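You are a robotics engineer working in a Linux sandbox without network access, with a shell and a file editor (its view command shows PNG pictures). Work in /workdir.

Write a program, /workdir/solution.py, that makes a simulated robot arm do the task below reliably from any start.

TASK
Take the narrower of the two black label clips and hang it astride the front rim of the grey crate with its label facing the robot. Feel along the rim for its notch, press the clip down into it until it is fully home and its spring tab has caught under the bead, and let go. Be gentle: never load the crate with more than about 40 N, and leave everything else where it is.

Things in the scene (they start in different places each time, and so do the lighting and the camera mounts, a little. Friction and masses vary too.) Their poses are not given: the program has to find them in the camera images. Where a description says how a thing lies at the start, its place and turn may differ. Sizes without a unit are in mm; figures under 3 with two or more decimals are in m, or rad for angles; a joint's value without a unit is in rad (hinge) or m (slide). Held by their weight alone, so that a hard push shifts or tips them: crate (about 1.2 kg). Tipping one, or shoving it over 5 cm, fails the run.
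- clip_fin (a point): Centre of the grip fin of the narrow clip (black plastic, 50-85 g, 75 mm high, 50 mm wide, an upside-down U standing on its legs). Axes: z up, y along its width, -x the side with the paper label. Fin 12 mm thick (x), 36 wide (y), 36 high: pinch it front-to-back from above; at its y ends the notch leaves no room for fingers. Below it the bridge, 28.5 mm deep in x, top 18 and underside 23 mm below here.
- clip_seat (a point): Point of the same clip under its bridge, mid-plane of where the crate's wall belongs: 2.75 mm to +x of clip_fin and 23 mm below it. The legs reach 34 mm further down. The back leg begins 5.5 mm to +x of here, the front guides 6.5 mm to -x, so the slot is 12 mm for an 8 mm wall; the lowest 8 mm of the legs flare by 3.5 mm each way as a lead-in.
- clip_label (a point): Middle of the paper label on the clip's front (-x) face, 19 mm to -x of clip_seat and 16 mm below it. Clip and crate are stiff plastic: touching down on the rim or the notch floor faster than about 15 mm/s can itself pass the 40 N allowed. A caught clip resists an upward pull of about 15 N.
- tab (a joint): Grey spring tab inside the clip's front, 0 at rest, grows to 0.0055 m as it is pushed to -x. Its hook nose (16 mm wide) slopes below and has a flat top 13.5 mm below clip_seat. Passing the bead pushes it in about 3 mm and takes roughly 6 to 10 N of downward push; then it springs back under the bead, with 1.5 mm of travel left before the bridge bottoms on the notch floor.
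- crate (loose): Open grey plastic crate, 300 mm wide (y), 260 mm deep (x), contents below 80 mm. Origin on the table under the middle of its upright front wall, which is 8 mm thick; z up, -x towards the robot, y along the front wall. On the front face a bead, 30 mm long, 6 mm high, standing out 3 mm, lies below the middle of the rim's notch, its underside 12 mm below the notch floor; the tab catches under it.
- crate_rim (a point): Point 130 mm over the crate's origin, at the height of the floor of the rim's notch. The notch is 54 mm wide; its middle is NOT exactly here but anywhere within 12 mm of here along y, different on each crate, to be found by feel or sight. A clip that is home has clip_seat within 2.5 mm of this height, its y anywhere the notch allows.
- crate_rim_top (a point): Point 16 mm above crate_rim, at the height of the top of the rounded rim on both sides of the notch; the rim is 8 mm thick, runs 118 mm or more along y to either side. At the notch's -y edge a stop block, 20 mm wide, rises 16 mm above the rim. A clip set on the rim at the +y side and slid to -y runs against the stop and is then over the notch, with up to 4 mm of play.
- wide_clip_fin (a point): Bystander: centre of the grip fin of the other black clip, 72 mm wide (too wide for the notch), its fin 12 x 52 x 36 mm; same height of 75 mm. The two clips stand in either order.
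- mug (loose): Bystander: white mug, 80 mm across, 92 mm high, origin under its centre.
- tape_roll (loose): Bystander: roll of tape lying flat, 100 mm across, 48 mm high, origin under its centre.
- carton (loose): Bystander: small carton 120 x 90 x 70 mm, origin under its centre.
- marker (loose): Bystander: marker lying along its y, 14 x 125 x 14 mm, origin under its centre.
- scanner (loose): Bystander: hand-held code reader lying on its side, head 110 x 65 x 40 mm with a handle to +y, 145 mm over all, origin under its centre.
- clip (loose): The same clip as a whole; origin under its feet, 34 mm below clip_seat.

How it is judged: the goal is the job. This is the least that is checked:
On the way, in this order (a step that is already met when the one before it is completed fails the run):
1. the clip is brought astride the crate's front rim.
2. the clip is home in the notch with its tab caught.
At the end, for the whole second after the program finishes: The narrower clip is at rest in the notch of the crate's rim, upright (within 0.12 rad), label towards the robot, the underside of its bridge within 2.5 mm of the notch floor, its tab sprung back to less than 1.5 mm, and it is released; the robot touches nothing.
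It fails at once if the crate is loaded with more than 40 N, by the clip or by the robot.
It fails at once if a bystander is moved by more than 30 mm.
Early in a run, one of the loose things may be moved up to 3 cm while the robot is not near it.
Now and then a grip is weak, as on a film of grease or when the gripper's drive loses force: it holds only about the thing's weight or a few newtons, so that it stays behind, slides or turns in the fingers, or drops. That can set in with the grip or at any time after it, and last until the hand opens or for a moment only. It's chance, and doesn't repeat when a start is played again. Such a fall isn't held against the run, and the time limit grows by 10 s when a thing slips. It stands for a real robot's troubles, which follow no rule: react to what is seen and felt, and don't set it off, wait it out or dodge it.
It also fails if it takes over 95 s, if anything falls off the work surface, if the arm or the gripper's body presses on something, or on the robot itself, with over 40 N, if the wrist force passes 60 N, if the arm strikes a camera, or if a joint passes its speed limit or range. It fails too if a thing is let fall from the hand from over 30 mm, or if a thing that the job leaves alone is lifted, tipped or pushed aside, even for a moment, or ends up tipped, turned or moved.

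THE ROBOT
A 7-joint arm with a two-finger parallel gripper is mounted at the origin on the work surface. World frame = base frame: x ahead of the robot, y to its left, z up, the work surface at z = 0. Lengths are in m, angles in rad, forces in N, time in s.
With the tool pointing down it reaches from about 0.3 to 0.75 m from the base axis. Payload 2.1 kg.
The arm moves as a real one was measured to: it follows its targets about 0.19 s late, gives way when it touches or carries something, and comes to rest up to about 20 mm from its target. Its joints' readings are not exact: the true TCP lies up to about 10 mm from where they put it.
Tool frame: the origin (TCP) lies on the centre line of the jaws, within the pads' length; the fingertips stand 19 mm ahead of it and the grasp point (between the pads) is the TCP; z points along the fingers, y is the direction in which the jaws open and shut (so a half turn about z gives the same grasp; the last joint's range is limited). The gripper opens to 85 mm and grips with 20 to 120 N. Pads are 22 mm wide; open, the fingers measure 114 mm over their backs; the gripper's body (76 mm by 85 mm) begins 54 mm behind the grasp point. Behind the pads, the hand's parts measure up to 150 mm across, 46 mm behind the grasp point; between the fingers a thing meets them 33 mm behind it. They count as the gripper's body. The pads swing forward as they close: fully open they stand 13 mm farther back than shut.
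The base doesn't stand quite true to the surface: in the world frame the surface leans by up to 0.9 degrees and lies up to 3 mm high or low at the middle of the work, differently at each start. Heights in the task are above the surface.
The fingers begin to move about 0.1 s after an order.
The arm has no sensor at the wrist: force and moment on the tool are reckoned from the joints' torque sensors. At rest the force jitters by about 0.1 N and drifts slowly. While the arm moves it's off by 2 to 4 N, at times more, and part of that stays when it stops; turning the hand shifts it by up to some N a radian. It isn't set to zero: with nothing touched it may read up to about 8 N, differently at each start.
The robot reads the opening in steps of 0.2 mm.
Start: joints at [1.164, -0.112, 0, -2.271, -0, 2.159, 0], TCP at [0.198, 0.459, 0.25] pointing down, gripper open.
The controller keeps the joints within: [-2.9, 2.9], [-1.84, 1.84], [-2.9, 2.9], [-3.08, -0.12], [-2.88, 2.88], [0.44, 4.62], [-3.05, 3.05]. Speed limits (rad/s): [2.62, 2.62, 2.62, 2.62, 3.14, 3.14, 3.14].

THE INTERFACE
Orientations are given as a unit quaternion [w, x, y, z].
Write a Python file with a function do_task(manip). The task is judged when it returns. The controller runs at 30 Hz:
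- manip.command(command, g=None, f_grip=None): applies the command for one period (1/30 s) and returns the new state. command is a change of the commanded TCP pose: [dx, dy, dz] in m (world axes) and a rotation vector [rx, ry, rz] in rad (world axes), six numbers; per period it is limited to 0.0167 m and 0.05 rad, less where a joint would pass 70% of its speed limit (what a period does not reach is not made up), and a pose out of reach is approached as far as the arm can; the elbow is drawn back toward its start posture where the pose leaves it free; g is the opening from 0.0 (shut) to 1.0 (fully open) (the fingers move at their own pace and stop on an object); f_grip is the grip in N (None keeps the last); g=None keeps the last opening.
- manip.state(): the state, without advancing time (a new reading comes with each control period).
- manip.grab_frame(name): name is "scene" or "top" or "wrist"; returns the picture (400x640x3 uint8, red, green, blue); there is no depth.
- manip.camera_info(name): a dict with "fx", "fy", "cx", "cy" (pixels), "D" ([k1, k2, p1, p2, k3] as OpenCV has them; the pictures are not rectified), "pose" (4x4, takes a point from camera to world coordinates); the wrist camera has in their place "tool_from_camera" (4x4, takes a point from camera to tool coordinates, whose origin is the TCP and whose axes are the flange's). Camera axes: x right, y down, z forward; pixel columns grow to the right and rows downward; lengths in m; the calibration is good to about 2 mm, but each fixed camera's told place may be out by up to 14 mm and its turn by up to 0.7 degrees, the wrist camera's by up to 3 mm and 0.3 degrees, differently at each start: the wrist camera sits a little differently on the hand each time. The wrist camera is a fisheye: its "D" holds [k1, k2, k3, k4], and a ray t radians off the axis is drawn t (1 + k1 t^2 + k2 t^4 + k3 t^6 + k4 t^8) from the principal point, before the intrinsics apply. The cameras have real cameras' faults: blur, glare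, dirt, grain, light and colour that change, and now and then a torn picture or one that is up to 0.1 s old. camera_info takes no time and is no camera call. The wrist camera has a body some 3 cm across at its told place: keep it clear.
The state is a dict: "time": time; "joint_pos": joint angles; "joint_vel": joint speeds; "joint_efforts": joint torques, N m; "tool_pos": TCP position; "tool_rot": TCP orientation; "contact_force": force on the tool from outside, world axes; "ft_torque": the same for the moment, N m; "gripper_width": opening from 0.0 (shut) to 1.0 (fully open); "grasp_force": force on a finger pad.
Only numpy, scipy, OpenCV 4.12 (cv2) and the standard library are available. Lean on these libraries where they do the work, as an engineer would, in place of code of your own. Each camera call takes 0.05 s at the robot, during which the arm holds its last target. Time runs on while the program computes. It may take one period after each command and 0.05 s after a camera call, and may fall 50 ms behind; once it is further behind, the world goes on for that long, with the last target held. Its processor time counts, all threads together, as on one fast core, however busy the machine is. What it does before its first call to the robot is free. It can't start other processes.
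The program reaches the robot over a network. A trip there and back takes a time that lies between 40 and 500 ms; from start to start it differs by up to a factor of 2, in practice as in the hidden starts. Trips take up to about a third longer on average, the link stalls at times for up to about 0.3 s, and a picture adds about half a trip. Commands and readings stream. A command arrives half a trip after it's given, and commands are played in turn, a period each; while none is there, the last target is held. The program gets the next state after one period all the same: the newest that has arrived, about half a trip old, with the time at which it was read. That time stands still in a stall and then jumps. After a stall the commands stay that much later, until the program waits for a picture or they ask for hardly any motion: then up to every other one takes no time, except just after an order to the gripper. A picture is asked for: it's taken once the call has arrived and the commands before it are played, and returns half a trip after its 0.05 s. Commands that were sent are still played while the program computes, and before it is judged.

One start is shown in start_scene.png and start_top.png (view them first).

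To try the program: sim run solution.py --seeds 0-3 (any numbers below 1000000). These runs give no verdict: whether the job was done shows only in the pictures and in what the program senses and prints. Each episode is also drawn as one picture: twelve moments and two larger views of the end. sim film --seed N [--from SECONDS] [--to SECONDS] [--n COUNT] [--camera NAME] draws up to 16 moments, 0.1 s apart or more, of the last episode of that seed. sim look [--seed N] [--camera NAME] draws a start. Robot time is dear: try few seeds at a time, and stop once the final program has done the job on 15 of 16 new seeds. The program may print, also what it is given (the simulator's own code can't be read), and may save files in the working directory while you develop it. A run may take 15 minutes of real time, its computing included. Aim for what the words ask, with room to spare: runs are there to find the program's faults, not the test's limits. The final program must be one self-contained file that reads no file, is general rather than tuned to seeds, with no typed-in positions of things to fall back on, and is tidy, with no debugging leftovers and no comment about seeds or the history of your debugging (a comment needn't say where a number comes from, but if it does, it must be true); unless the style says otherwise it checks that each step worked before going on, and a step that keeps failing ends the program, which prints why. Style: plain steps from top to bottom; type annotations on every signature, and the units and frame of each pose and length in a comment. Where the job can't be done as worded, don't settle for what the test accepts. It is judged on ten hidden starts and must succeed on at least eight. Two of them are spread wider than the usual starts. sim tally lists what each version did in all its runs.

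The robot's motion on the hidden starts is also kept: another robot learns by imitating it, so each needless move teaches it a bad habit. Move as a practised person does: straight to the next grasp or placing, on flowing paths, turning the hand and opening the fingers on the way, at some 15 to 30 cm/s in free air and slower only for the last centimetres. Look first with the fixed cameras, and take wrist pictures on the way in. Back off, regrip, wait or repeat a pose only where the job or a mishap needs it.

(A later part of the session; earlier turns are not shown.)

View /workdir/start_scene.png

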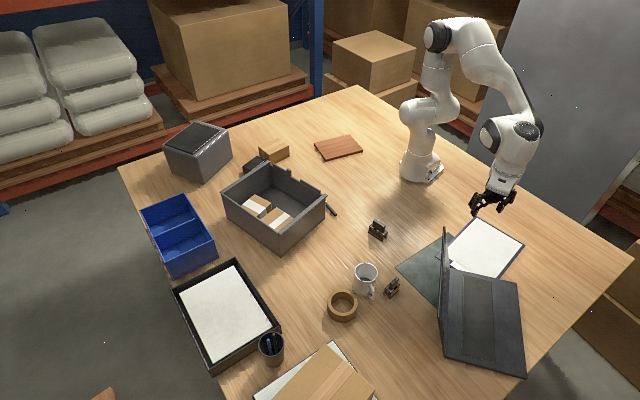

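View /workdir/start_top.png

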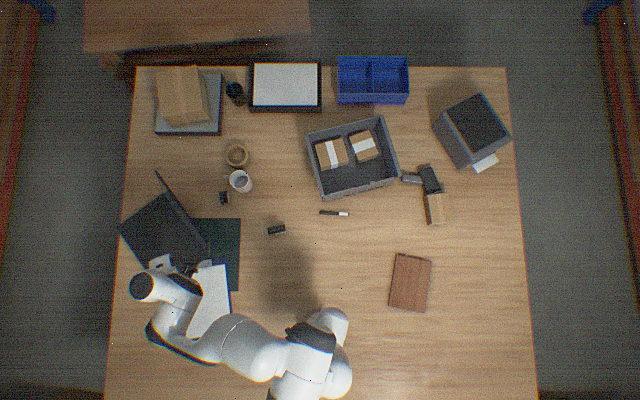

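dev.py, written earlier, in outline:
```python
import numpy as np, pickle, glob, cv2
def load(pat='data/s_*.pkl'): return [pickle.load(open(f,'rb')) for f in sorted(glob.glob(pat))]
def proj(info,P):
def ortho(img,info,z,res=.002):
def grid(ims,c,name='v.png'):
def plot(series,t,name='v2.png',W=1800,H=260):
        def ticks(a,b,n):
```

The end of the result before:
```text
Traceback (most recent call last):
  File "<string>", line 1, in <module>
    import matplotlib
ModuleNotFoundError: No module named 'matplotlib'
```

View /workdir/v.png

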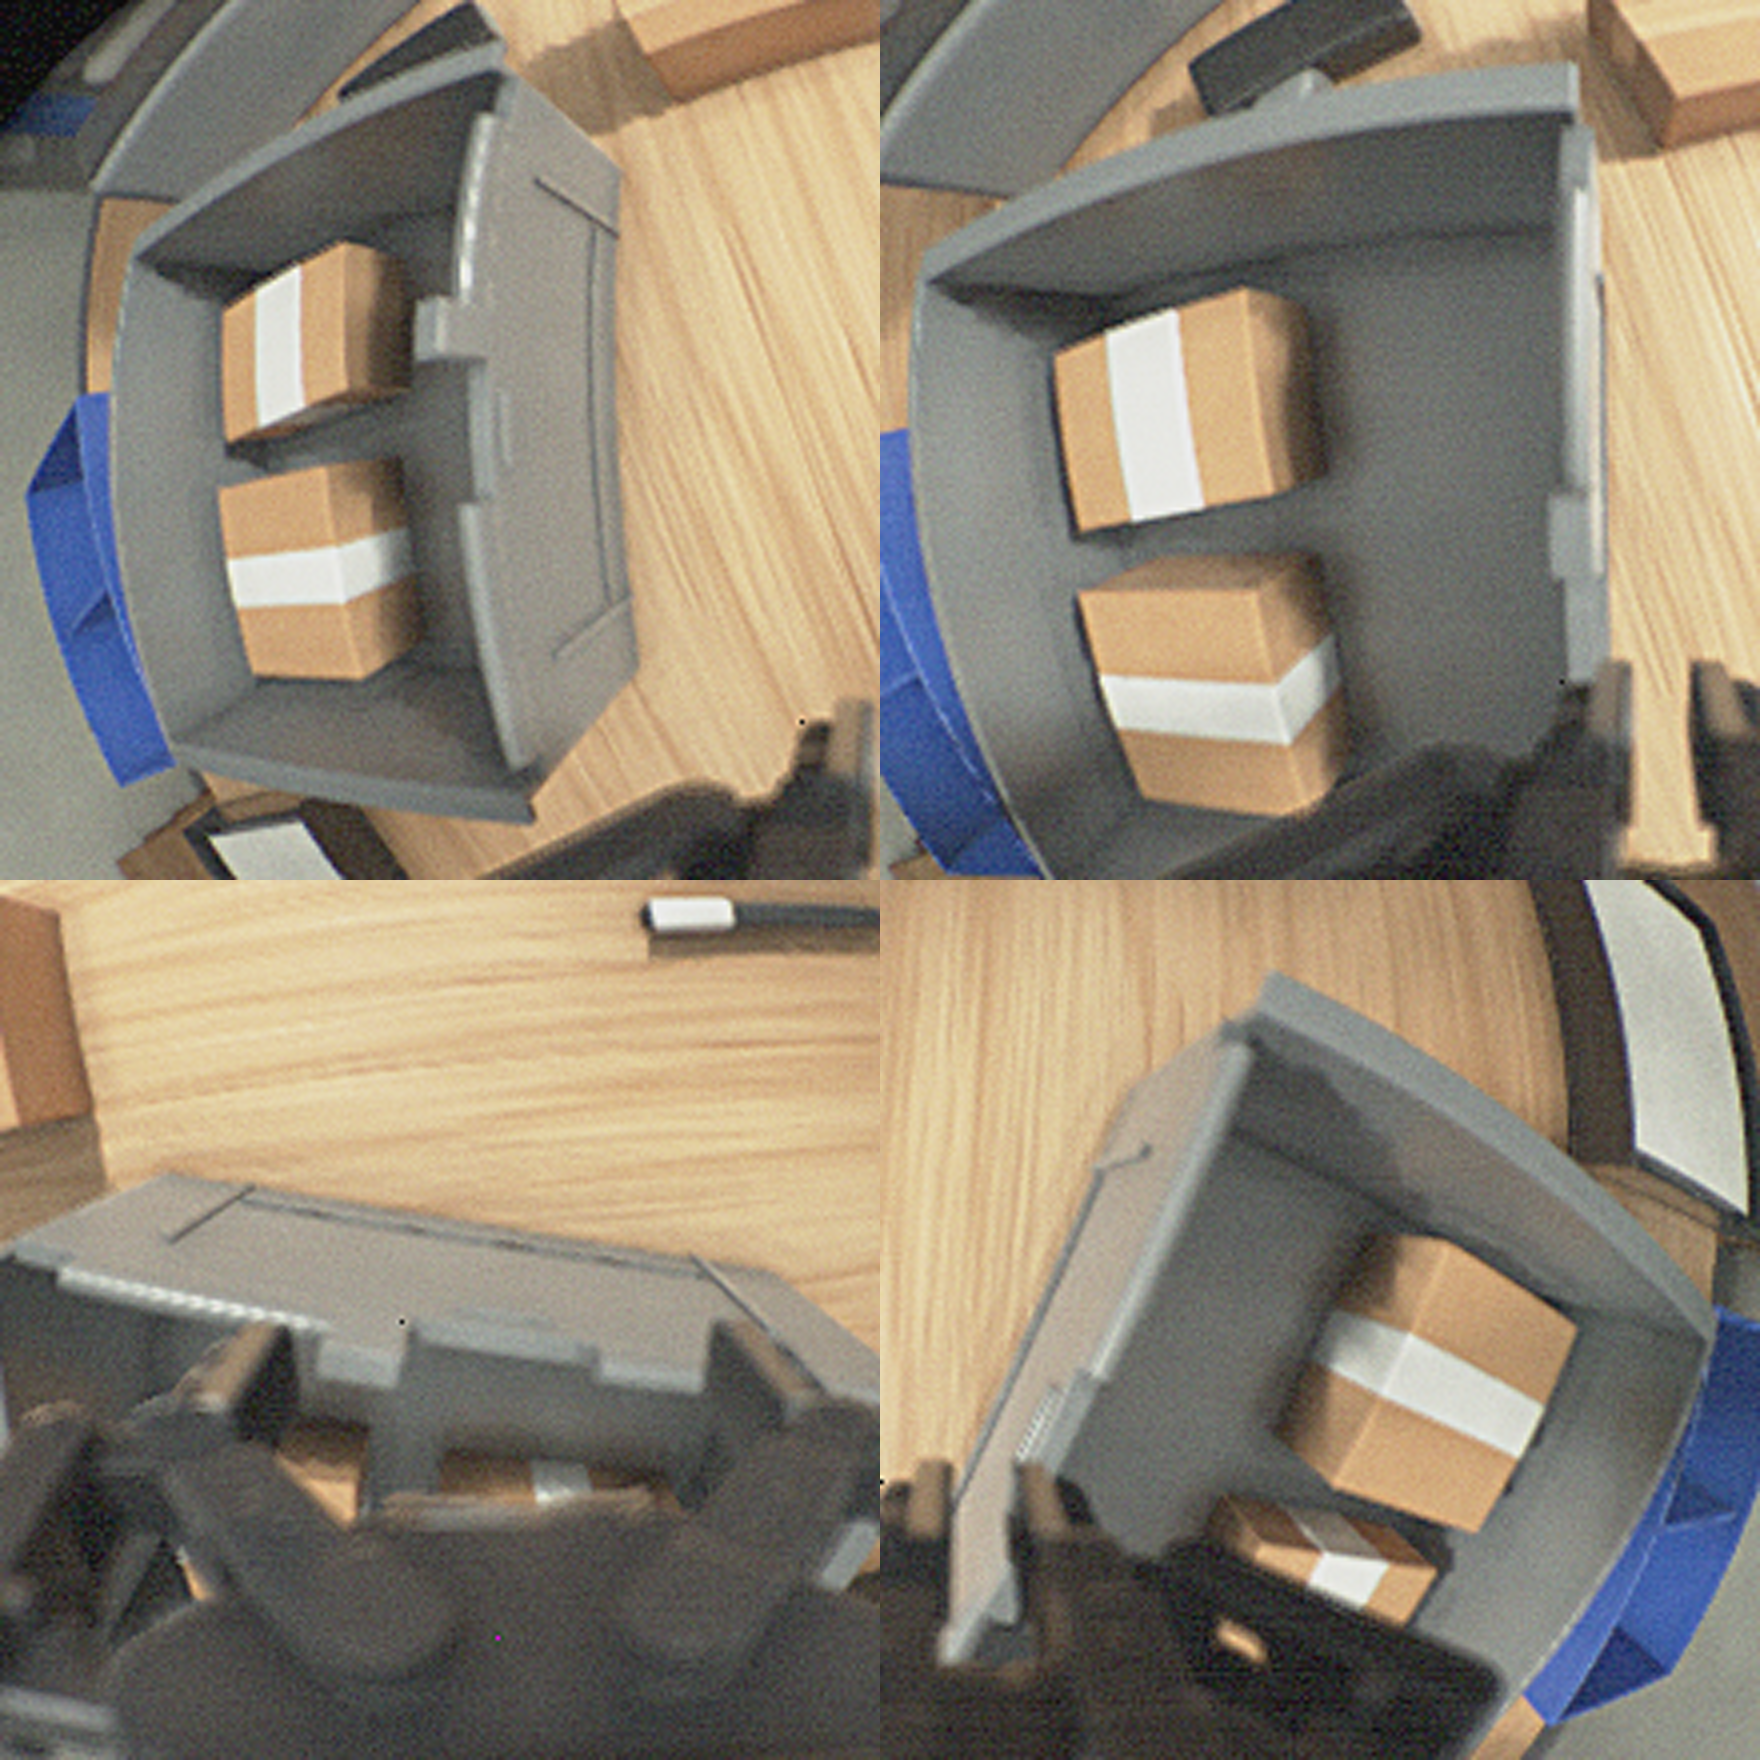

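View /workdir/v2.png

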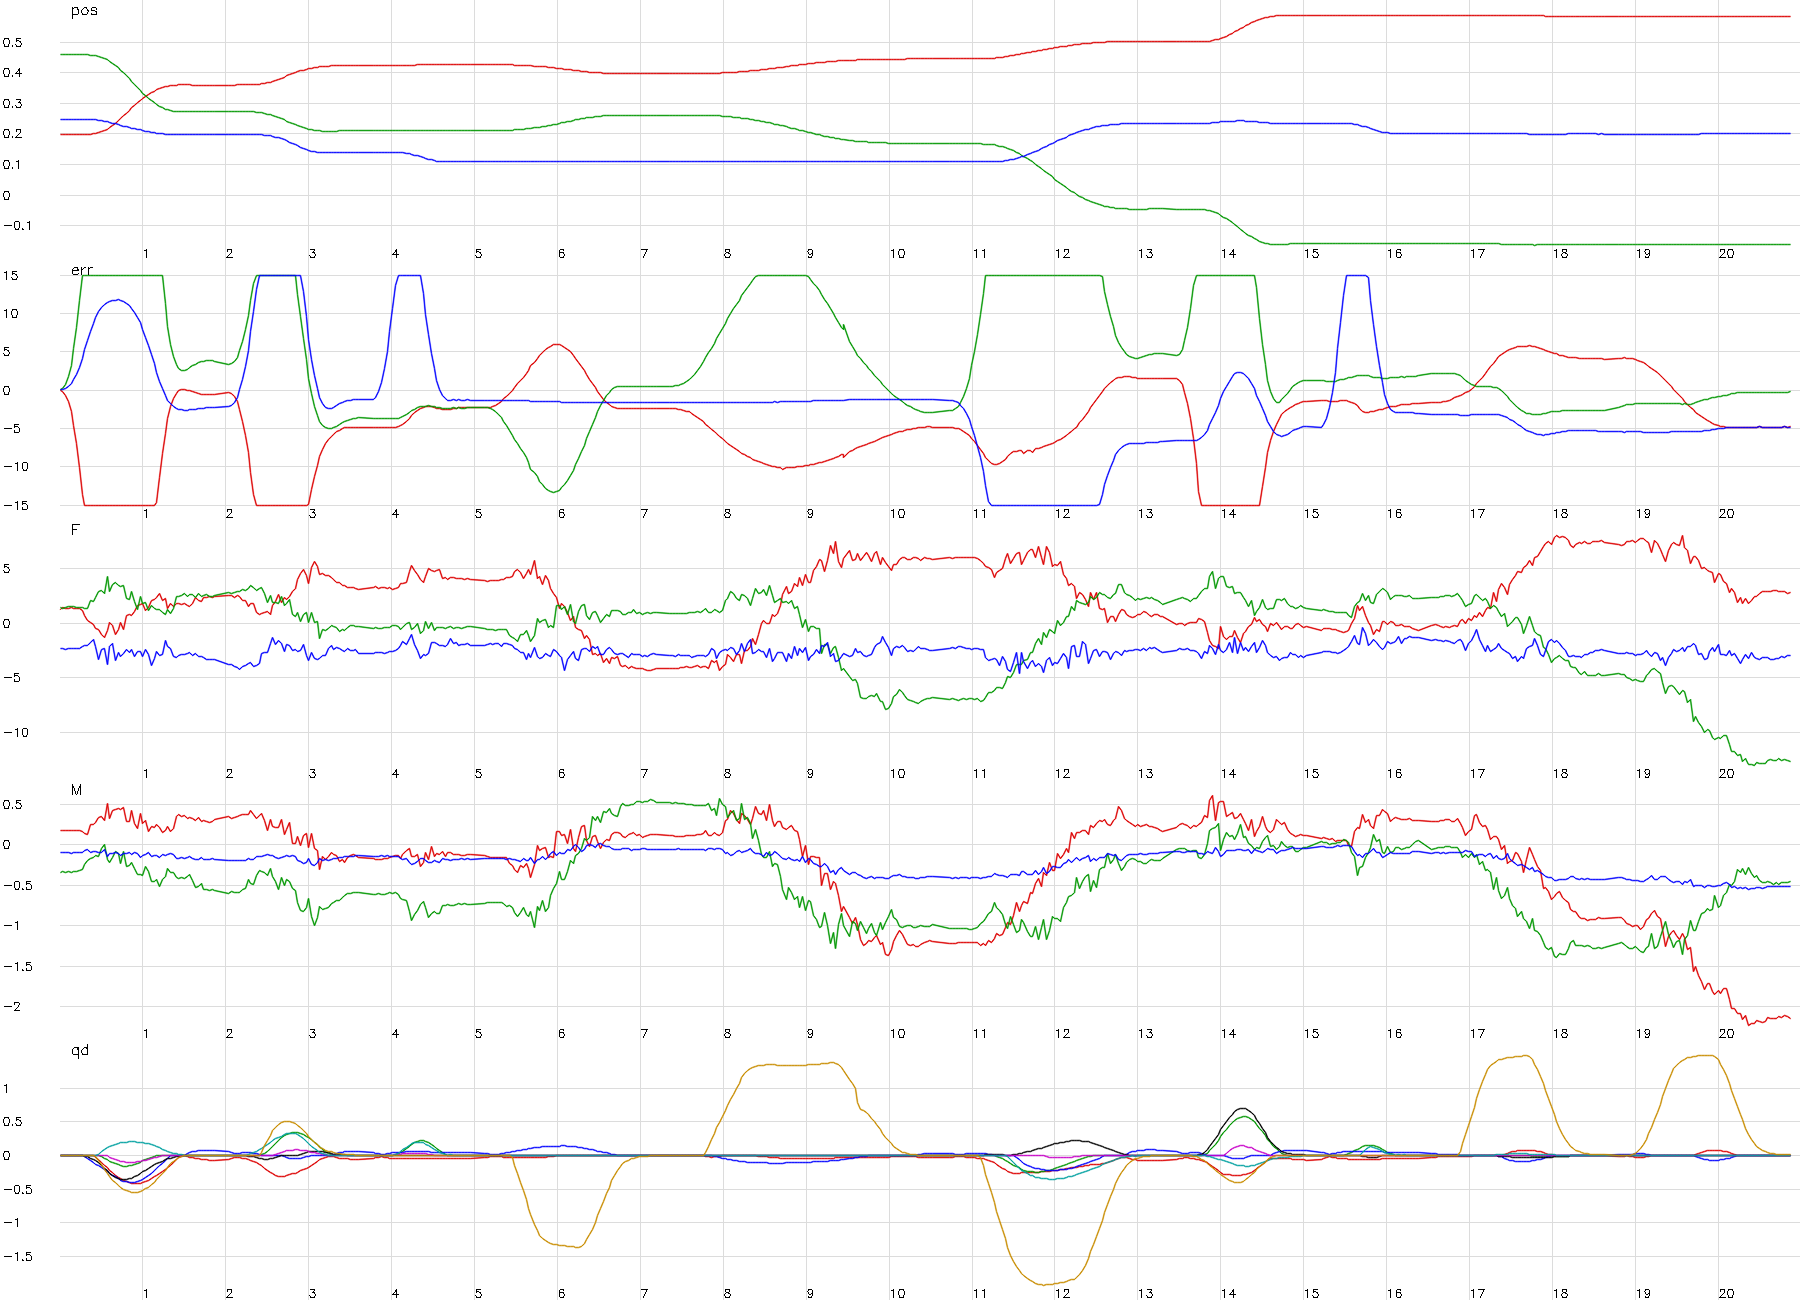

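```bash
cd /workdir; cat > tri.py <<'E'
from dev import *
from scipy.spatial.transform import Rotation as R
log,pics,info=pickle.load(open('data/p1.pkl','rb'))
K=np.array([[info['fx'],0,info['cx']],[0,info['fy'],info['cy']],[0,0,1]])
O={5:(100,50),7:(130,60),8:(200,120),9:(300,80)}
def ray(i,uv):
    s=pics[i][1];T=np.eye(4);T[:3,:3]=R.from_quat(np.roll(s['tool_rot'],-1)).as_matrix();T[:3,3]=s['tool_pos'];T=T@info['tool_from_camera']
    p=np.array(O[i])+(np.array(uv)+.5)/4-.5
    d=np.r_[cv2.fisheye.undistortPoints(p.reshape(1,1,2),K,info['D']).ravel(),1];d=T[:3,:3]@d
    return T[:3,3],d/np.linalg.norm(d)
P=dict(A={5:(503,42),7:(697,63)},B={5:(503,68),7:(697,110)},C={5:(135,243),7:(45,250)},D={5:(533,822),9:(393,90)},E={5:(530,797),9:(372,135)},F={5:(178,768),9:(835,435)},G={5:(622,175),8:(165,292)},H={5:(638,670),8:(778,392),9:(250,222)},S1={5:(418,300),7:(670,497),8:(318,492)},S2={5:(418,358),7:(672,575),8:(390,507)},R1={5:(482,115),7:(697,127),8:(58,398)},N={5:(466,505),8:(603,490)},R2={5:(512,768),9:(362,165)})
out={}
for k,v in P.items():
    rs=[ray(i,uv) for i,uv in v.items()];A=sum(np.eye(3)-np.outer(d,d) for o,d in rs);b=sum((np.eye(3)-np.outer(d,d))@o for o,d in rs);x=np.linalg.solve(A,b);out[k]=(x,max(np.linalg.norm(np.cross(x-o,d)) for o,d in rs))
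o=(out['G'][0]+out['H'][0])/2;y=out['D'][0]-out['A'][0];yaw=np.arctan2(-y[0],y[1]);print(o,yaw)
for k,(x,e) in out.items(): print(k,(1e3*R.from_euler('z',-yaw).apply(x-o*[1,1,0])-[4,0,0]).round(1),round(e*1e3,1))
E
python3 tri.py; python3 -c "
from dev import *
D=load()
log,pics,info=pickle.load(open('data/p1.pkl','rb'))
grid([zoom(D[i]['scene'],190,140,150,150,4) for i in(2,3,8)]+[zoom(D[i]['scene'],340,200,100,100,6) for i in(2,3,4)]+[zoom(pics[4][0],410,100,75,75,8),zoom(pics[0][0],230,170,100,100,6),zoom(D[2]['top'],270,80,150,150,4)],3)
grid([zoom(d['wrist'],100,100,200,150,3) for d in D],3,'v2.png')
"
```

View /workdir/v.png

View /workdir/v2.png

```text
[ 0.60106357 -0.17543315  0.02266716] -0.25649255500847257
A [  -4.4 -151.2  159.4] 2.0
B [  -4.3 -137.8  154. ] 1.4
C [ 270.3 -163.   152. ] 4.3
D [ -4.4 164.5 166.2] 3.5
E [ -8.1 148.1 170.4] 5.5
F [106.9 119.6 237. ] 0.6
G [  -0.6 -142.7    3.9] 4.8
H [ -7.4 142.7  41.4] 8.9
S1 [  2.2 -30.2 173.1] 2.9
S2 [  3.2 -10.8 171.7] 3.8
R1 [  -1.2 -120.7  154. ] 12.1
N [  5.4  45.3 144.1] 2.5
R2 [ -8.4 135.  175.3] 3.4
```

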